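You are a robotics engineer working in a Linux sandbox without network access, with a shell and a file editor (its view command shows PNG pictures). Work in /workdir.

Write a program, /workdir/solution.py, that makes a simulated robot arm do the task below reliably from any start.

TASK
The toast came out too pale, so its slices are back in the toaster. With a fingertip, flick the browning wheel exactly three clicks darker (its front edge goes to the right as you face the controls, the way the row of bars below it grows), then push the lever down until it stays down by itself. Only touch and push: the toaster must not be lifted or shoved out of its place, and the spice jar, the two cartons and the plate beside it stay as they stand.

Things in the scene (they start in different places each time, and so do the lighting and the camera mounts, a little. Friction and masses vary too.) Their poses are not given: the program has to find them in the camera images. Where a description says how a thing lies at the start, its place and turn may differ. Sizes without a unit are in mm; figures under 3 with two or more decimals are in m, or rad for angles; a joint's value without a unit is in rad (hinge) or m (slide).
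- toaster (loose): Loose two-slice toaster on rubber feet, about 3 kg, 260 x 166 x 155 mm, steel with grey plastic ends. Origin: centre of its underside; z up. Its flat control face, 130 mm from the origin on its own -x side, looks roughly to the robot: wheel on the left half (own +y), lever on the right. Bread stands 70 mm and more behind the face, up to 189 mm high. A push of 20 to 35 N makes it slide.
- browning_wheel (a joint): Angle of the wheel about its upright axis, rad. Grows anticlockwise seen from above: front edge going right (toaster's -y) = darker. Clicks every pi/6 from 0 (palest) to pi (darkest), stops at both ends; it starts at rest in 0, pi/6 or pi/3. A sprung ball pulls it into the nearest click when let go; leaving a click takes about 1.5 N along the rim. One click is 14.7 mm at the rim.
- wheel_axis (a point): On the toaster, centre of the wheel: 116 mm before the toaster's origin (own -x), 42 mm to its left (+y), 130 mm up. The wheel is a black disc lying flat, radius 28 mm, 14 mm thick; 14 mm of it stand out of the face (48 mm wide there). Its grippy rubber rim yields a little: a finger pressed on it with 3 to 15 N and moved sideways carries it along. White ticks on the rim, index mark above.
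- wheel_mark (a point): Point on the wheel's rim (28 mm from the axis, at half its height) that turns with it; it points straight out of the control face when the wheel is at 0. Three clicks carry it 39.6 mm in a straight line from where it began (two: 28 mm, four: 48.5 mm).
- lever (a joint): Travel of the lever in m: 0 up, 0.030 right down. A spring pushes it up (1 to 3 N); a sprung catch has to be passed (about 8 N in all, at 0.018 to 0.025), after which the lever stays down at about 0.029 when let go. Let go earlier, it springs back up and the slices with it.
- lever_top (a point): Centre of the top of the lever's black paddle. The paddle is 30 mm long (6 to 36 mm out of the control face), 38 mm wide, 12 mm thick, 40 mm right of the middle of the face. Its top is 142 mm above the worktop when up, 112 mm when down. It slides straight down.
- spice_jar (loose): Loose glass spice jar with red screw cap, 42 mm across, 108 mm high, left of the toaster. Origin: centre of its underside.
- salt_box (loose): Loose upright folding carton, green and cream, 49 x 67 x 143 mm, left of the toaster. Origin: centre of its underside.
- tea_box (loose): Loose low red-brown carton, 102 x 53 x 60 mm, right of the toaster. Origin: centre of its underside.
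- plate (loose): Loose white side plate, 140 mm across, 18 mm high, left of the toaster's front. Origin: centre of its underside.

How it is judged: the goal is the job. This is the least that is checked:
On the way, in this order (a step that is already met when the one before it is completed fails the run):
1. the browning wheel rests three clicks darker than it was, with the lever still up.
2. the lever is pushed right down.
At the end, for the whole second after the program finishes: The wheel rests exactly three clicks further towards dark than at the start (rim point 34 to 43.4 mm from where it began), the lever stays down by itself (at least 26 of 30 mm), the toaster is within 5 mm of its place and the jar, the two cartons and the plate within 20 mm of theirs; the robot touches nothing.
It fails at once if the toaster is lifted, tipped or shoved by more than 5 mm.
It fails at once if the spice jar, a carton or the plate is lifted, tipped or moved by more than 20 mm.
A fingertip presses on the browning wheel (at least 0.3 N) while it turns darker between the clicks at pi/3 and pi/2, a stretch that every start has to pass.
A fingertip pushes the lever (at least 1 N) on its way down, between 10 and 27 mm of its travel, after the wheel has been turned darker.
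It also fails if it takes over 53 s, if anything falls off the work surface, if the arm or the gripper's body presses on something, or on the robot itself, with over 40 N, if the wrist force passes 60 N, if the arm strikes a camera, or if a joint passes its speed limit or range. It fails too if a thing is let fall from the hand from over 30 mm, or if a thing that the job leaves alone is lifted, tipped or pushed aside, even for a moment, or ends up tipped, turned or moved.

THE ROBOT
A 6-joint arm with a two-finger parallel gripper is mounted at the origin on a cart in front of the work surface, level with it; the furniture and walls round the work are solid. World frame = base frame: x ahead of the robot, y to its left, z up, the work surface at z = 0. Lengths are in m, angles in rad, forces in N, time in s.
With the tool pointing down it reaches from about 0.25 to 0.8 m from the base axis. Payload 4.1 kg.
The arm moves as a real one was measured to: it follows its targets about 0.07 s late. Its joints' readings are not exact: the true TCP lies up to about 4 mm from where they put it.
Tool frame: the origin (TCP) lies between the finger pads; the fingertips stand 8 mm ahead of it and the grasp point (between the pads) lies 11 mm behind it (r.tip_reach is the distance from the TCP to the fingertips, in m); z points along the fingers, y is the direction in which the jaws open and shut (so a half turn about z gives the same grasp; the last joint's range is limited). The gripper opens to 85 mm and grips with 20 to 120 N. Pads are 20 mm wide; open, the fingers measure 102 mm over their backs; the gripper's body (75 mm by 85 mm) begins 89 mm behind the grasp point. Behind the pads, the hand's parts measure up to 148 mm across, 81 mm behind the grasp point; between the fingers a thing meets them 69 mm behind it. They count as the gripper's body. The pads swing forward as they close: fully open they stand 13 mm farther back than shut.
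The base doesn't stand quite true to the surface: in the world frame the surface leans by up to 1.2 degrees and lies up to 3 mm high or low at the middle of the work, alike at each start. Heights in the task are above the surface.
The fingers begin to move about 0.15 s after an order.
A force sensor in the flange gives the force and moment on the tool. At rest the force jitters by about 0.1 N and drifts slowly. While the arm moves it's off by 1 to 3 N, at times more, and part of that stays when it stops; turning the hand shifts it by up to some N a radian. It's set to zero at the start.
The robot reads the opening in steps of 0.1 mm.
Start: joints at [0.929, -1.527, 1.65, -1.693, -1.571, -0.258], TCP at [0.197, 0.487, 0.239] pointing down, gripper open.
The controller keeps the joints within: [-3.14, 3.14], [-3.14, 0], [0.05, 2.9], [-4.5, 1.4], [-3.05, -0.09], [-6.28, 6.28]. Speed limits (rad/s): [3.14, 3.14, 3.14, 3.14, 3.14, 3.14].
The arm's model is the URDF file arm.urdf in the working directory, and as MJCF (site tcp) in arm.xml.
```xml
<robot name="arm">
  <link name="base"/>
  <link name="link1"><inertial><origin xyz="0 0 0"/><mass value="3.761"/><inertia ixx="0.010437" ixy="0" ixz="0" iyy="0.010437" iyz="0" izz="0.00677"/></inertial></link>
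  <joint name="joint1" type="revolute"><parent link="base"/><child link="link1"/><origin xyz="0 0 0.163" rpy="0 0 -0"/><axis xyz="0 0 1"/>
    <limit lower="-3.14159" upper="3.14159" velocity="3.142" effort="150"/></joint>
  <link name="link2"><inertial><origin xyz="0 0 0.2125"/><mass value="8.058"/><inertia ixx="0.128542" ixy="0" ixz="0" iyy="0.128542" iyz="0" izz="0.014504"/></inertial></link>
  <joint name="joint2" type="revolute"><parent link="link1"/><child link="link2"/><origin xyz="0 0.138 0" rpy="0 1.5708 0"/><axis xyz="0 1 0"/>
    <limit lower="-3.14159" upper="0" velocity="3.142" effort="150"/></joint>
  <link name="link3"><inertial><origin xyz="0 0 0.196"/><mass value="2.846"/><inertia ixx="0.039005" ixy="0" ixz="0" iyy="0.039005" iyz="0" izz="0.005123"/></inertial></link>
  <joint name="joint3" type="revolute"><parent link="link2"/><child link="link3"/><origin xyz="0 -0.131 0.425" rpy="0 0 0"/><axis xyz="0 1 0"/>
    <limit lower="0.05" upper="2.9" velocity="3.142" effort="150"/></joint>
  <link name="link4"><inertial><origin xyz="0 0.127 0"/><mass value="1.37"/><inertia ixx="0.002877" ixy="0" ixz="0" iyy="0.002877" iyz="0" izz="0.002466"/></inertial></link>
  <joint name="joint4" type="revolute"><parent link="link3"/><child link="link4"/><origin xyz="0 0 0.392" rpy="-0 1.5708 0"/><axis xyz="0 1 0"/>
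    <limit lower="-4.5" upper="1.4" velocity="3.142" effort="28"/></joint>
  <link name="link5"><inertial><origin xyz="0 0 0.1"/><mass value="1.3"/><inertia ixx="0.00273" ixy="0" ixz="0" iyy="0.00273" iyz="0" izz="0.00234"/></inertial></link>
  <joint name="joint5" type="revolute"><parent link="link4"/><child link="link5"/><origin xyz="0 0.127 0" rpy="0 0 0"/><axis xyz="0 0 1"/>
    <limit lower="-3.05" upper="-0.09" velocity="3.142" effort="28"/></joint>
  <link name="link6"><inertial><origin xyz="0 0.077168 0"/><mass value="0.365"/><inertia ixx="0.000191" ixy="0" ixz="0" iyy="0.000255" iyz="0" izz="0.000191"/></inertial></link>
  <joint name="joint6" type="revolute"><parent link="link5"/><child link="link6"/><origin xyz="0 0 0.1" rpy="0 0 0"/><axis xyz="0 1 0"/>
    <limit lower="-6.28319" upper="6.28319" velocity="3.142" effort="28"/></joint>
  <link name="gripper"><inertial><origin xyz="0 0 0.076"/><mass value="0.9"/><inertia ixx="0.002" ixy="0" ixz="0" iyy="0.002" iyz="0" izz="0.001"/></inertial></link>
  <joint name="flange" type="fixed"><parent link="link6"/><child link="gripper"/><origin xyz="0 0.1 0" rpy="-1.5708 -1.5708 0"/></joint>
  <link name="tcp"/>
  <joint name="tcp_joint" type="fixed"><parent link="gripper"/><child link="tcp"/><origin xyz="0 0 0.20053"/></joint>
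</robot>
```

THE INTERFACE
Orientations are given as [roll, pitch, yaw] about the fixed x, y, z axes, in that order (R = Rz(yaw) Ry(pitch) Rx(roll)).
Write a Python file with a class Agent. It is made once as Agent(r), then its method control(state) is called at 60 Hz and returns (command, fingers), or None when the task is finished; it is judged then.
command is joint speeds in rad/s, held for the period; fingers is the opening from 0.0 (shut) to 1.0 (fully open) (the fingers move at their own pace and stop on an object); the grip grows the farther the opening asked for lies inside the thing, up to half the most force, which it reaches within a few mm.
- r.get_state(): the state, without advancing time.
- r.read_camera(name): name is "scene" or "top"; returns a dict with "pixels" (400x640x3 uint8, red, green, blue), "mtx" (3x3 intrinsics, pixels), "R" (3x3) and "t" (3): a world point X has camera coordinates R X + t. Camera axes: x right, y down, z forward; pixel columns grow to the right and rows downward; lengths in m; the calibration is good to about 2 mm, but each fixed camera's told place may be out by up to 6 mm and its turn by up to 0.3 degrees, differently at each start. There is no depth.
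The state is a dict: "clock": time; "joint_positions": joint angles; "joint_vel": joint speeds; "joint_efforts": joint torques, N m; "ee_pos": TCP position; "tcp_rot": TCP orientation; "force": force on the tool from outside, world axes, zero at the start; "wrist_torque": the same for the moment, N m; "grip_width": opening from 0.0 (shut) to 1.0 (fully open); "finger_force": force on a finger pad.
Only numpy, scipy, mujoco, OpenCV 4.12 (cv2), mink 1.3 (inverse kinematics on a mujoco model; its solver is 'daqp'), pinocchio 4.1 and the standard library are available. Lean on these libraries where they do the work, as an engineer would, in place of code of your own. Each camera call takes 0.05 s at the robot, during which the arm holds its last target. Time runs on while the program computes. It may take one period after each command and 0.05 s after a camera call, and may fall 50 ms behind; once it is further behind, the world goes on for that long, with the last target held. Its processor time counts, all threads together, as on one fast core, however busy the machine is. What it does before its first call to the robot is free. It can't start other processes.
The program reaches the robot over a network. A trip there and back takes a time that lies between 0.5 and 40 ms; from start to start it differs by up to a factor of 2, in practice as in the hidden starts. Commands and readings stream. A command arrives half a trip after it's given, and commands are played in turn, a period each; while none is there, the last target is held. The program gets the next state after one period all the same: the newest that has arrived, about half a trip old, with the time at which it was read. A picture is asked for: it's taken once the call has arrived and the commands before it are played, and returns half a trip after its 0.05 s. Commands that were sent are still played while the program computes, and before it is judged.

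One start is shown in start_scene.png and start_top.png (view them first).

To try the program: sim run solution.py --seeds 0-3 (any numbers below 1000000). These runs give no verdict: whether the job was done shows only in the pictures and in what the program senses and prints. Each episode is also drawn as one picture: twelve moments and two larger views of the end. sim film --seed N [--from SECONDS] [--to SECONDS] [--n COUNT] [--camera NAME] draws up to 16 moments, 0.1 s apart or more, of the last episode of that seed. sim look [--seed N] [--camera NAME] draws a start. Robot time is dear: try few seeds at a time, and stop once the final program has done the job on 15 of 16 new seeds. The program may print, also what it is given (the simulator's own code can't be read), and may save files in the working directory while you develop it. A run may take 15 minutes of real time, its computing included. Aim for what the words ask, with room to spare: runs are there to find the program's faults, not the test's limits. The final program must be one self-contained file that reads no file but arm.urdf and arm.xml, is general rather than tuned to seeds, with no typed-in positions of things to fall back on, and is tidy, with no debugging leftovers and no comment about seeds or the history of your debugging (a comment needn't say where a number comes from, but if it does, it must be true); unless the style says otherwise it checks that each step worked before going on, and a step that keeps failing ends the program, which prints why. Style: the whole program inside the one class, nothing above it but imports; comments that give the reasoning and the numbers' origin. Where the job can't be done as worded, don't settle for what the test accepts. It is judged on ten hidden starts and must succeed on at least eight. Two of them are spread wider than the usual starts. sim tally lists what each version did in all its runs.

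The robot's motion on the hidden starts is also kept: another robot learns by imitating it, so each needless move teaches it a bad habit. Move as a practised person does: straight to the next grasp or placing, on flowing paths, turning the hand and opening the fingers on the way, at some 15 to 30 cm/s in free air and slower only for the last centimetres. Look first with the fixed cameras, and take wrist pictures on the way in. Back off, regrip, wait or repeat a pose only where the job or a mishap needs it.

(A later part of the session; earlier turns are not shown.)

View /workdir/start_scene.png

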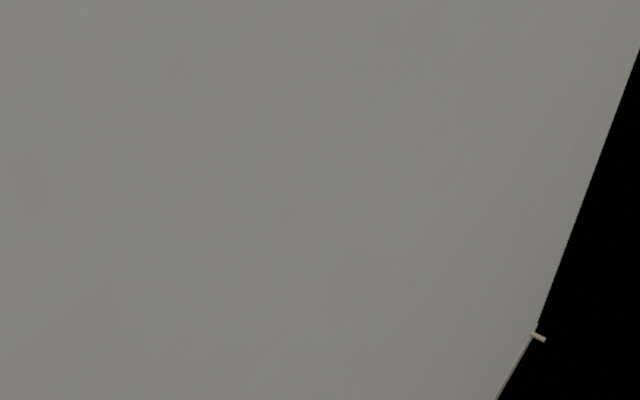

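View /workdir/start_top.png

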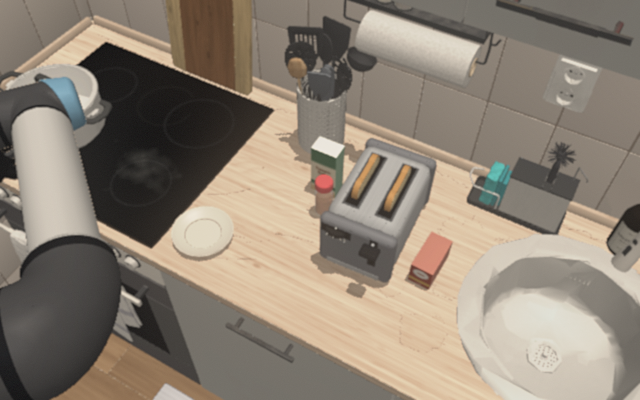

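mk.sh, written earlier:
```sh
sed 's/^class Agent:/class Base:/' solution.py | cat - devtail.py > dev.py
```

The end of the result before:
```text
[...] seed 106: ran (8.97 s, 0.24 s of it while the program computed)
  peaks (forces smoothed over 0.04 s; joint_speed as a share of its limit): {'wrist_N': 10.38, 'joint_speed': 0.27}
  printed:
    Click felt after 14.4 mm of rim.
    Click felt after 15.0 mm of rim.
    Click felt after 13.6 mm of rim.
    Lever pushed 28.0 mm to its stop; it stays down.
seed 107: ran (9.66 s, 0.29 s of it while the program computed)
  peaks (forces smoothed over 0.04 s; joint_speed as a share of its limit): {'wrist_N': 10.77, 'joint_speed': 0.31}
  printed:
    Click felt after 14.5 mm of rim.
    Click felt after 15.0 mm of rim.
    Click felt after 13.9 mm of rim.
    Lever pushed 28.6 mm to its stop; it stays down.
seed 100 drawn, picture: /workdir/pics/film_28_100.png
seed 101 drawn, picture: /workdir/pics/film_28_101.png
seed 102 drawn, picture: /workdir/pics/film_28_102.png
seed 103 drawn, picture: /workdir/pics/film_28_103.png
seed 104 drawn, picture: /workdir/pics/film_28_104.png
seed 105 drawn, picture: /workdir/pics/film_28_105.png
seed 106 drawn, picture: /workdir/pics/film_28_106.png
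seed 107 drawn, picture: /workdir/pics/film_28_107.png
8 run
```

```bash
cd /workdir; sed -n '1,85p;165,400p' solution.py; sim run solution.py --seeds 108-115 | grep -v drawn; python3 - <<'E'
import cv2,glob,numpy as np
ims=[cv2.imread(sorted(glob.glob(f'pics/film_*_{s}.png'))[-1])[675+80:675+370,190:520] for s in range(100,116)]
ims=[cv2.resize(i,None,fx=1.5,fy=1.5,interpolation=cv2.INTER_CUBIC) for i in ims]
cv2.imwrite('b.png',np.vstack([np.hstack(ims[i:i+4]) for i in range(0,16,4)]))
E
```

View /workdir/b.png

```text
import cv2
import mujoco
import numpy as np
from scipy.interpolate import BPoly
from scipy.ndimage import map_coordinates
from scipy.optimize import minimize
from scipy.spatial.transform import Rotation, Slerp


class Agent:
    """Rolls the toaster's browning wheel three clicks darker, then latches its lever.

    The top camera finds the toaster to about a centimetre (the scene camera's view is
    blocked). The rest is done by feel: the fingertips roll the wheel along like a rack,
    its rim tells where the wheel really is, and its clicks are counted as they are felt.

    Positions are in the toaster's frame as the camera sees it (x into the control face,
    y to the left, z up). "The tip" is the middle of the fingertips' edge nearest the face.
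    """

    class Failure(Exception):
        """A step did not work; the message says why."""

    DT = 1 / 60

    # The toaster, from the task's description.
    AXIS = np.array([-0.116, 0.042])
    RADIUS = 0.028
    AXIS_DEPTH = 0.014                  # of the wheel's axis behind the face
    CLICK = RADIUS * np.pi / 6          # along the rim
    CLICKS_WANTED = 3
    LEVER_Y, LEVER_TOP, LEVER_TRAVEL = -0.040, 0.142, 0.030
    BREAD_TOP = 0.189

    # The two bread slots' outline, measured in rectified pictures from the top camera.
    SLOT_Z, SLOT_END, SLOT_INNER, SLOT_OUTER = 0.156, 0.0776, 0.0179, 0.0544

    # The hand points down, leaning away from the toaster so that only its tips can touch.
    LEAN = np.radians(12)
    PAD_WIDTH = 0.020
    # Fingers a little apart make a longer rack, so the stroke stays near the rim's crest.
    OPENING = 0.1
    # The tip goes near the bottom of the rim (123 to 137 mm): if it is too low the fingers'
    # sides still meet the rim, if too high nothing does.
    STROKE_Z = 0.125

    # Contact model, fitted to a slow stroke over the wheel.
    RACK_INNER, RACK_OUTER = 0.0050, 0.0095     # each finger's face, from the jaws' middle
    RIM_YIELD = 0.00056                 # m per square root of a newton
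    ARM_YIELD = 0.00008                 # m/N between the commanded and the measured tip
    MOMENT_ARM = 0.3085                 # from the tip to the point the moment is taken about
    PRESS = 6.5                         # N: carries the rim, a third of what slides the toaster

    CREEP = 0.02                        # m/s; 0.1 s of delay then overshoots by 2 mm, or 10 N
    PUSH = 0.05                         # m/s on the lever, which gives way
    STANDOFF = 0.018                    # covers the camera's and the arm's errors together

    def __init__(self, r):
        self.r = r
        self.model = mujoco.MjModel.from_xml_path("arm.xml")
        self.data = mujoco.MjData(self.model)
        self.steps = self.job()

    def control(self, state):
        self.state = state
        try:
            speeds = next(self.steps, None)
        except self.Failure as why:
            print("Stopped:", why)
            return None
        return None if speeds is None else (speeds, self.OPENING)

    def job(self):
        """The whole task, as a generator of joint speeds."""
        x, y, yaw = self.find_toaster()
        self.origin = np.array([x, y, 0.0])
        self.frame = Rotation.from_euler("z", yaw)
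        self.working = self.frame * Rotation.from_euler("xy", [np.pi, -self.LEAN])
        self.tip_offset = np.array([self.PAD_WIDTH / 2, 0.0, self.r.tip_reach])

        self.q = np.array(self.state["joint_positions"])
        tcp, self.attitude = self.forward(self.q)
        self.target = self.tip_from_tcp(tcp, self.attitude)

        yield from self.turn_wheel()
            pose = minimize(lambda p: brightness(p, inside) - brightness(p, outside), pose,
                            method="Nelder-Mead",
                            options={"initial_simplex": simplex, "xatol": 1e-4, "fatol": 0.1}).x
        return pose

    # ------------------------------------------------------------------ moving and feeling

    def forward(self, q):
        self.data.qpos[:] = q
        mujoco.mj_kinematics(self.model, self.data)
        mujoco.mj_comPos(self.model, self.data)
        site = self.data.site("tcp")
        return site.xpos.copy(), Rotation.from_matrix(site.xmat.reshape(3, 3))

    def tip_from_tcp(self, tcp, attitude):
        return self.frame.apply(tcp + attitude.apply(self.tip_offset) - self.origin, inverse=True)

    def tip(self):
        """Where the joints' readings put the tip; it trails the target by about 0.1 s."""
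        return self.tip_from_tcp(self.state["ee_pos"], self.working)

    def command(self, target):
        """Joint speeds that take the commanded tip to the target within one period."""
        self.target = np.array(target)
        goal = self.origin + self.frame.apply(self.target) - self.attitude.apply(self.tip_offset)
        tcp, attitude = self.forward(self.q)
        jacobian = np.zeros((6, 6))
        mujoco.mj_jacSite(self.model, self.data, jacobian[:3], jacobian[3:], self.model.site("tcp").id)
        error = np.r_[goal - tcp, (self.attitude * attitude.inv()).as_rotvec()]
        speeds = np.linalg.solve(jacobian, error) / self.DT
        speeds /= max(1.0, abs(speeds).max() / 2.5)     # the joints' limit is 3.14 rad/s
        self.q += speeds * self.DT
        return speeds

    def glide(self, corners, speed, end_speed):
        """Follow the Bezier curve that the corners span, turning the hand on the way."""
        curve = BPoly(np.array([self.target, *corners])[:, None], [0, 1])(np.linspace(0, 1, 400))
        lengths = np.r_[0, np.cumsum(np.linalg.norm(np.diff(curve, axis=0), axis=1))]
        turn = Slerp([0, 1], Rotation.concatenate([self.attitude, self.working]))
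        done = v = 0.0
        while done < lengths[-1]:
            # Speed up at 0.8 m/s^2. Braking fades out, so that it isn't felt as a touch.
            left = lengths[-1] - done
            v = min(v + 0.8 * self.DT, speed, end_speed + left / 0.16)
            done += v * self.DT
            share = min(done / (0.9 * lengths[-1]), 1.0)
            self.attitude = turn(np.sin(share * np.pi / 2) ** 2)
            yield self.command([np.interp(done, lengths, c) for c in curve.T])

    def load(self):
        """Force on the tip, not zeroed: across the fingers (x, y) and upwards (z).

        The moment is some fifteen times less noisy than the force, so x and y come from it.
        """
        moment = self.working.apply(self.state["wrist_torque"], inverse=True)
        return np.array([moment[1] / self.MOMENT_ARM, moment[0] / self.MOMENT_ARM,
                         self.state["force"][2]])

    def feel_along(self, direction, speed, distance, threshold):
        """Move straight on until something is felt. Returns the free load, or None."""
        loads = []
        for _ in range(int(distance / speed / self.DT)):
            loads.append(self.load())
            if len(loads) > 4:
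                free = np.median(loads[-20:-3], axis=0)
                if np.linalg.norm((loads[-1] - free)[:2]) > threshold:
                    return free
            yield self.command(self.target + np.multiply(direction, speed * self.DT))
        return None

    # ------------------------------------------------------------------ the wheel

    def spoke(self, tip, axis):
        """From the wheel's axis to the nearest point of the two fingers' faces: x and y."""
        x, y = tip[0] - axis[0], tip[1] - axis[1]
        return x, y - np.copysign(np.clip(abs(y), self.RACK_INNER, self.RACK_OUTER), y)

    def rim_normal(self, tip):
        spoke = np.array(self.spoke(tip, self.axis))
        return spoke / np.linalg.norm(spoke)

    def dent(self, tip, axis):
        """How deep the tip is in the rim and how deep in the face; negative when clear."""
        return self.RADIUS - np.hypot(*self.spoke(tip, axis)), tip[0] - axis[0] + self.AXIS_DEPTH

    def update_axis(self, tip, force):
        """Keep, of all the places the wheel's axis may be in, the one that best explains the touch."""
        expected = np.maximum(np.maximum(*self.dent(tip, self.places)), 0)
        felt = self.RIM_YIELD * np.sqrt(max(force - 0.2, 0))
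        # The model is good to 0.15 mm, but neighbouring samples share their error: 0.3 mm.
        self.misfit += ((expected - np.float32(felt)) / 0.0003) ** 2
        i, j = np.unravel_index(self.misfit.argmin(), self.misfit.shape)
        self.axis = np.array([self.places[0][i, 0], self.places[1][0, j]], float)

    def stroke_start(self, clicks):
        """Where to meet the rim so that a stroke of so many clicks is centred on its crest."""
        angle = max(clicks * self.CLICK / 2 - self.RACK_OUTER, 0) / self.RADIUS
        return np.array([self.axis[0] - self.RADIUS * np.cos(angle),
                         self.axis[1] + self.RADIUS * np.sin(angle) + self.RACK_OUTER, self.STROKE_Z])

    def turn_wheel(self):
        """Three clicks in one stroke; a further stroke only if the rim runs out first."""
        dx = np.arange(-0.022, 0.022, 0.0001, dtype=np.float32)[:, None]
        dy = np.arange(-0.022, 0.022, 0.00025, dtype=np.float32)[None]
        self.places = (dx + np.float32(self.AXIS[0]), dy + np.float32(self.AXIS[1]))
        self.misfit = (dx ** 2 + dy ** 2) / 0.005 ** 2      # the camera is out by some 5 mm
        self.axis = self.AXIS

        # Stay high over the things beside the toaster, and come in square to its face.
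        start = self.stroke_start(self.CLICKS_WANTED) - [self.STANDOFF, 0, 0]
        yield from self.glide([start + [-0.09, 0.04, 0.09], start + [-0.05, 0, 0], start], 0.28, self.CREEP)

        left = self.CLICKS_WANTED
        for _ in range(3):
            free = yield from self.feel_along([1, 0, 0], self.CREEP, self.STANDOFF + 0.025, 0.6)
            if free is None:
                raise self.Failure("the fingers met nothing where the wheel was seen")
            left -= yield from self.stroke(left, free)
            if left == 0:
                return
            start = self.stroke_start(left) - [0.008, 0, 0]
            yield from self.glide([self.off_rim(0.015), start - [0.015, 0, 0], start], 0.12, self.CREEP)
        raise self.Failure(f"the wheel is still {left} click(s) short after three strokes")

    def off_rim(self, distance):
        """A point straight out from the rim: leaving that way doesn't turn the wheel."""
        return self.target + distance * np.r_[self.rim_normal(self.target), 0]

    def stroke(self, wanted, free):
        """Roll the rim to the right under a steady press. Returns the clicks felt.

        The rim's drag falls slowly between clicks and jumps by 3 N within 1.5 mm as the
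        ball goes through a notch. Such a jump is counted as a click.
        """
        press_depth = self.RIM_YIELD * np.sqrt(self.PRESS) + self.ARM_YIELD * self.PRESS
        clicks, speed, last_tip = 0, 0.0, self.tip()[:2]
        rolled = 0.0                    # rim carried along since the last click
        drags = []
        for _ in range(int(8 / self.DT)):
            tip, force = self.tip()[:2], (self.load() - free)[:2]
            self.update_axis(tip, np.linalg.norm(force))

            # The gap between the fingers is bridged here: it would put a false jump in the drag.
            side = tip[1] - self.axis[1]
            normal = self.rim_normal(tip) if abs(side) > self.RACK_OUTER else np.array([-1.0, 0.0])
            tangent = np.array([-normal[1], normal[0]])
            in_rim, in_face = self.dent(tip, self.axis)
            if in_rim > in_face and force @ normal > 1.5:
                rolled += (tip - last_tip) @ tangent
            last_tip = tip
            drag = -force @ tangent
            drags.append((rolled, drag))
            jump = drag - min(d for at, d in drags if at >= rolled - 0.002)
            # Leaving the notch it starts in feels the same, so a click must also be about due.
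            if jump > 1.3 and rolled > 0.7 * self.CLICK:
                print(f"Click felt after {1000 * rolled:.1f} mm of rim.")
                clicks, rolled, drags = clicks + 1, 0.0, []
                # The face cuts the rim off 60 degrees from its crest; stop short of that.
                if clicks == wanted or np.arcsin(-normal[1]) + np.pi / 6 > np.radians(54):
                    return clicks
            # A click that is long overdue means slip; from 20 N the toaster may start to slide.
            if rolled > 1.45 * self.CLICK or np.linalg.norm(force) > 20:
                break

            # Start gently while the rim's slope is still uncertain, and ease into the last click.
            to_go = (wanted - clicks) * self.CLICK - rolled
            speed = min(speed + 0.06 * self.DT, 0.035, 0.010 + max(to_go, 0) / 0.25)
            # Follow the rim, or the face if the fingers landed beside the wheel.
            in_rim, in_face = self.dent(self.target, self.axis)
            normal = self.rim_normal(self.target) if in_rim > in_face else np.array([-1.0, 0.0])
            outwards = np.clip(0.5 * (max(in_rim, in_face) - press_depth), -0.0003, 0.0006)
            step = speed * self.DT * np.array([-normal[1], normal[0]]) + outwards * normal
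            yield self.command(self.target + np.r_[step, 0])

        yield from self.glide([self.off_rim(0.03)], 0.1, self.CREEP)
        raise self.Failure(f"the wheel jammed or slipped after {clicks} click(s) of a stroke")

    # ------------------------------------------------------------------ the lever

    def latch_lever(self):
        """Hop from the wheel onto the paddle and push it down until it stays there."""
        # Placed by the wheel as it was felt. The fingers go 10 to 30 mm before the face,
        # and as the hand leans, their edge farthest from the face touches first.
        top = self.LEVER_TOP + self.PAD_WIDTH * np.sin(self.LEAN)
        above = np.array([self.axis[0] - self.AXIS_DEPTH - 0.010,
                          self.axis[1] - self.AXIS[1] + self.LEVER_Y, top + 0.012])
        away = self.off_rim(0.015)
        yield from self.glide([away, away + [0, 0, 0.055], above + [0, 0, 0.018], above], 0.18, self.PUSH)

        for _ in range(2):
            bottom = yield from self.push_lever(top)
            lift = []
            for speeds in self.glide([above], 0.1, 0.01):
                lift.append([self.tip()[2], *self.load()[:2]])
                yield speeds
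            if bottom is not None and self.stayed_down(np.array(lift), bottom):
                print(f"Lever pushed {1000 * (top - bottom):.1f} mm to its stop; it stays down.")
                return
        raise self.Failure("the lever did not stay down after two pushes")

    @staticmethod
    def stayed_down(lift, bottom):
        """Whether the fingers rose unloaded; `lift` has rows of height and load across them.

        A lever that hasn't latched follows them up and drags at them with up to 1 N,
        against 0.1 N in free air.
        """
        rising = (lift[:, 0] > bottom + 0.010) & (lift[:, 0] < bottom + 0.026)
        drag = np.linalg.norm(lift[rising, 1:] - lift[-5:, 1:].mean(axis=0), axis=1)
        return drag.max(initial=0.0) < 0.25

    def push_lever(self, top):
        """Push through the catch to the end stop. Returns the stop's height, or None."""
        bottom, catch, free = top - self.LEVER_TRAVEL, None, self.load()
        while self.target[2] > bottom - 0.008:
            z, force = self.tip()[2], (self.load() - free)[2]
            # The spring gives up to 3 N; 6 N is felt first at the catch, 10 mm above the stop.
            if catch is None and force > 6 and z < top - 0.014:
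                catch, bottom = z, z - 0.010
            elif force > 25 or (catch is not None and force > 6 and z < catch - 0.008):
                return z
            # The stop is hard, so meet it slowly.
            speed = min(self.PUSH, 0.010 + max(self.target[2] - bottom, 0) / 0.15)
            yield self.command(self.target - [0, 0, speed * self.DT])
        return None
seed 108: ran (9.06 s, 0.54 s of it while the program computed)
  peaks (forces smoothed over 0.04 s; joint_speed as a share of its limit): {'wrist_N': 11.24, 'joint_speed': 0.26}
  printed:
    Click felt after 14.4 mm of rim.
    Click felt after 14.5 mm of rim.
    Click felt after 14.2 mm of rim.
    Lever pushed 28.9 mm to its stop; it stays down.
seed 109: ran (9.69 s, 0.74 s of it while the program computed)
  peaks (forces smoothed over 0.04 s; joint_speed as a share of its limit): {'wrist_N': 11.12, 'joint_speed': 0.21}
  printed:
    Click felt after 14.8 mm of rim.
    Click felt after 14.2 mm of rim.
    Click felt after 13.8 mm of rim.
    Lever pushed 29.3 mm to its stop; it stays down.
seed 110: ran (10.3 s, 0.33 s of it while the program computed)
  peaks (forces smoothed over 0.04 s; joint_speed as a share of its limit): {'wrist_N': 11.58, 'joint_speed': 0.28}
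  printed:
    Click felt after 16.1 mm of rim.
    Click felt after 14.5 mm of rim.
    Click felt after 14.2 mm of rim.
    Lever pushed 29.1 mm to its stop; it stays down.
seed 111: ran (8.53 s, 0.38 s of it while the program computed)
  peaks (forces smoothed over 0.04 s; joint_speed as a share of its limit): {'wrist_N': 11.3, 'joint_speed': 0.38}
  printed:
    Click felt after 14.9 mm of rim.
    Click felt after 14.2 mm of rim.
    Click felt after 13.7 mm of rim.
    Lever pushed 29.2 mm to its stop; it stays down.
seed 112: ran (8.84 s, 0.26 s of it while the program computed)
  peaks (forces smoothed over 0.04 s; joint_speed as a share of its limit): {'wrist_N': 10.49, 'joint_speed': 0.46}
  printed:
    Click felt after 15.3 mm of rim.
    Click felt after 13.7 mm of rim.
    Click felt after 14.5 mm of rim.
    Lever pushed 28.9 mm to its stop; it stays down.
seed 113: ran (8.88 s, 0.13 s of it while the program computed)
  peaks (forces smoothed over 0.04 s; joint_speed as a share of its limit): {'wrist_N': 10.92, 'joint_speed': 0.34}
  printed:
    Click felt after 14.7 mm of rim.
    Click felt after 15.0 mm of rim.
    Click felt after 13.8 mm of rim.
    Lever pushed 28.3 mm to its stop; it stays down.
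seed 114: ran (9.57 s, 0.17 s of it while the program computed)
  peaks (forces smoothed over 0.04 s; joint_speed as a share of its limit): {'wrist_N': 10.62, 'joint_speed': 0.32}
  printed:
    Click felt after 14.4 mm of rim.
    Click felt after 15.0 mm of rim.
    Click felt after 14.2 mm of rim.
    Lever pushed 28.2 mm to its stop; it stays down.
seed 115: ran (8.83 s, 0.23 s of it while the program computed)
  peaks (forces smoothed over 0.04 s; joint_speed as a share of its limit): {'wrist_N': 11.15, 'joint_speed': 0.25}
  printed:
    Click felt after 14.4 mm of rim.
    Click felt after 15.0 mm of rim.
    Click felt after 13.9 mm of rim.
    Lever pushed 28.4 mm to its stop; it stays down.
8 run
```

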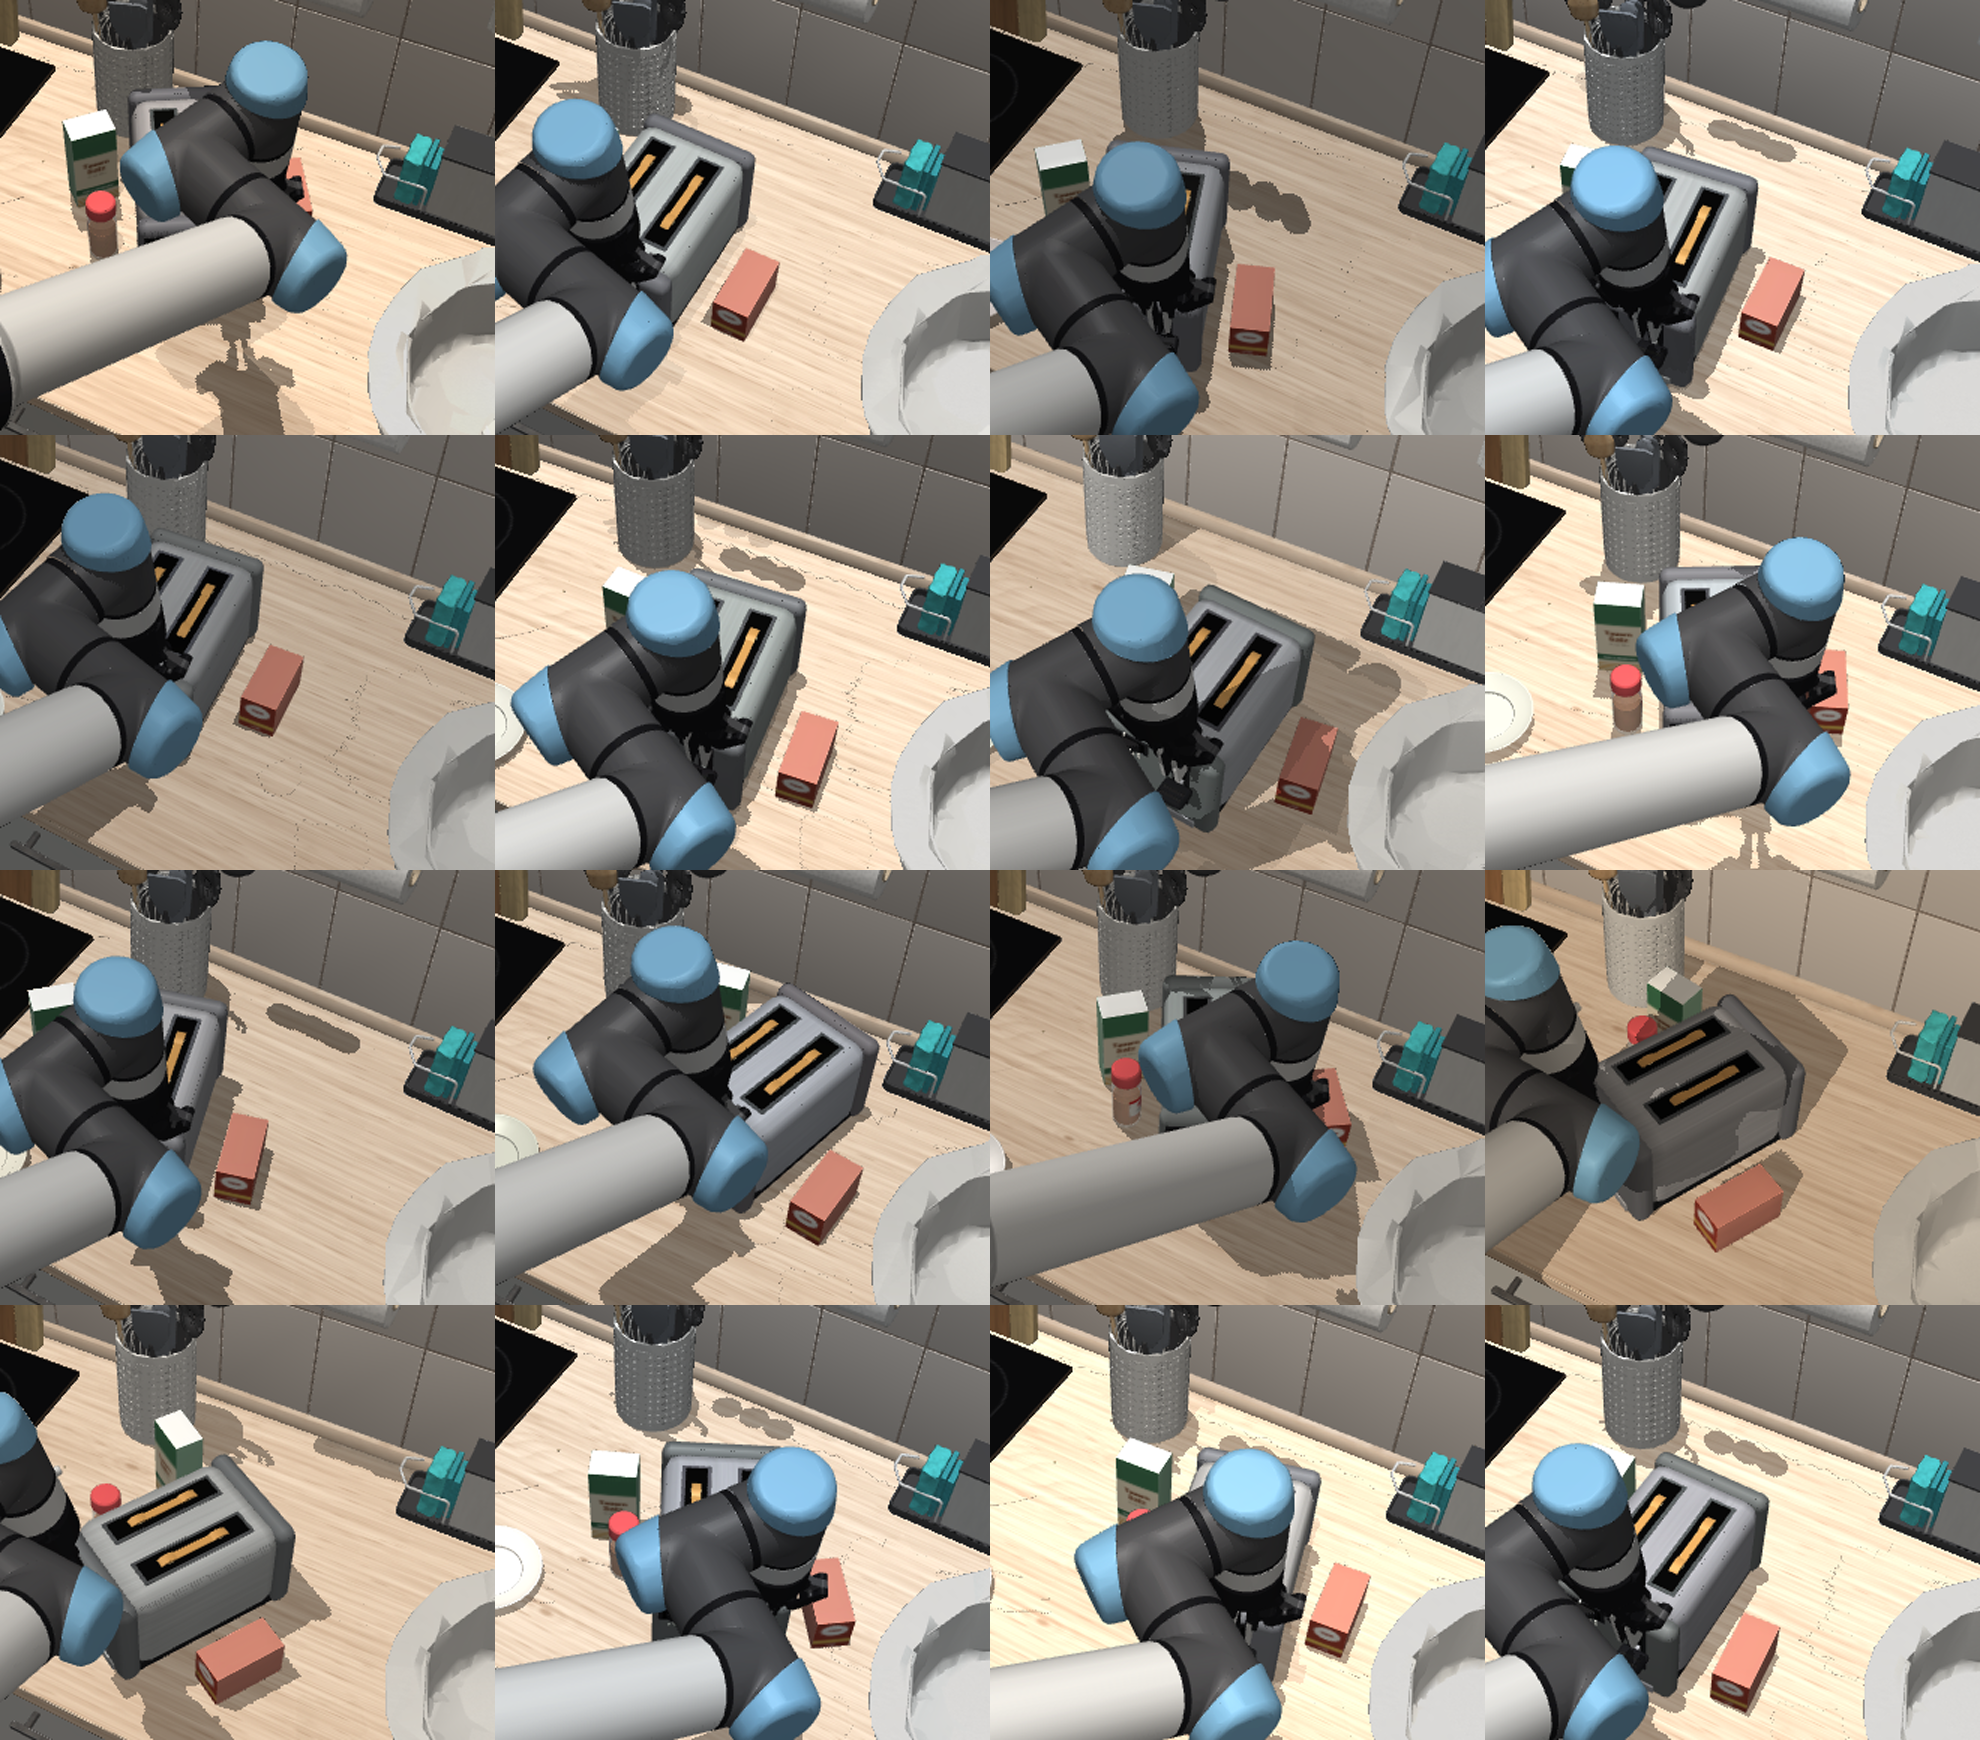

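```bash
cd /workdir; python3 - <<'E'
import pickle,glob,numpy as np,cv2
from solution import Agent
from scipy.spatial.transform import Rotation as Ro
a=Agent(None)
for f in sorted(glob.glob('logs/*.pkl')):
    D=pickle.load(open(f,'rb'))
    if D['yaw']>.1: continue
    u=a.project(D['cam'],D['O']+Ro.from_euler('z',D['yaw']).apply([.122,-.075,.15]))
    g=[cv2.cvtColor(D[k]['pixels'],cv2.COLOR_RGB2GRAY) for k in('cam','end')]
    p,_,_=cv2.calcOpticalFlowPyrLK(g[0],g[1],np.float32([u]),None,winSize=(15,15),maxLevel=0); print(f,'rear corner shift px',(p[0]-u).round(2))
E
sim tally; mkdir -p dev; mv an*.py close*.py exp.py grab.py m.py m2.py pl*.py v.py vt.py dev.py devtail.py stress*.py mk.sh ps.npy a.png b.png data logs dev/; ls
```

```text
logs/1799223670_0372.pkl rear corner shift px [-0.02  0.04]
logs/1799223670_0490.pkl rear corner shift px [-0.04  0.02]
logs/1799223837_0456.pkl rear corner shift px [-0.01  0.04]
logs/1799223839_0597.pkl rear corner shift px [-0.04 -0.01]
version 1, grab.py: 12 runs, on seeds 0-11; peak wrist force 0 N, highest fall 0 mm, largest shift of a thing to be left alone 0 mm
version 2, exp.py: 1 runs, on seeds 4; peak wrist force 14 N, highest fall 0 mm, largest shift of a thing to be left alone 0 mm
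version 3, close2.py: 1 runs, on seeds 4; peak wrist force 1 N, highest fall 0 mm, largest shift of a thing to be left alone 0 mm
version 4, dev.py: 3 runs, on seeds 0-2; peak wrist force 26 N, highest fall 0 mm, largest shift of a thing to be left alone 0 mm
version 5, stress.py: 3 runs, on seeds 0-2; peak wrist force 14 N, highest fall 0 mm, largest shift of a thing to be left alone 0 mm
version 6, solution.py as it stands: 16 runs, on seeds 100-115; peak wrist force 14 N, highest fall 0 mm, largest shift of a thing to be left alone 0 mm
arm.urdf
arm.xml
dev
pics
solution.py
start_scene.png
start_top.png
```

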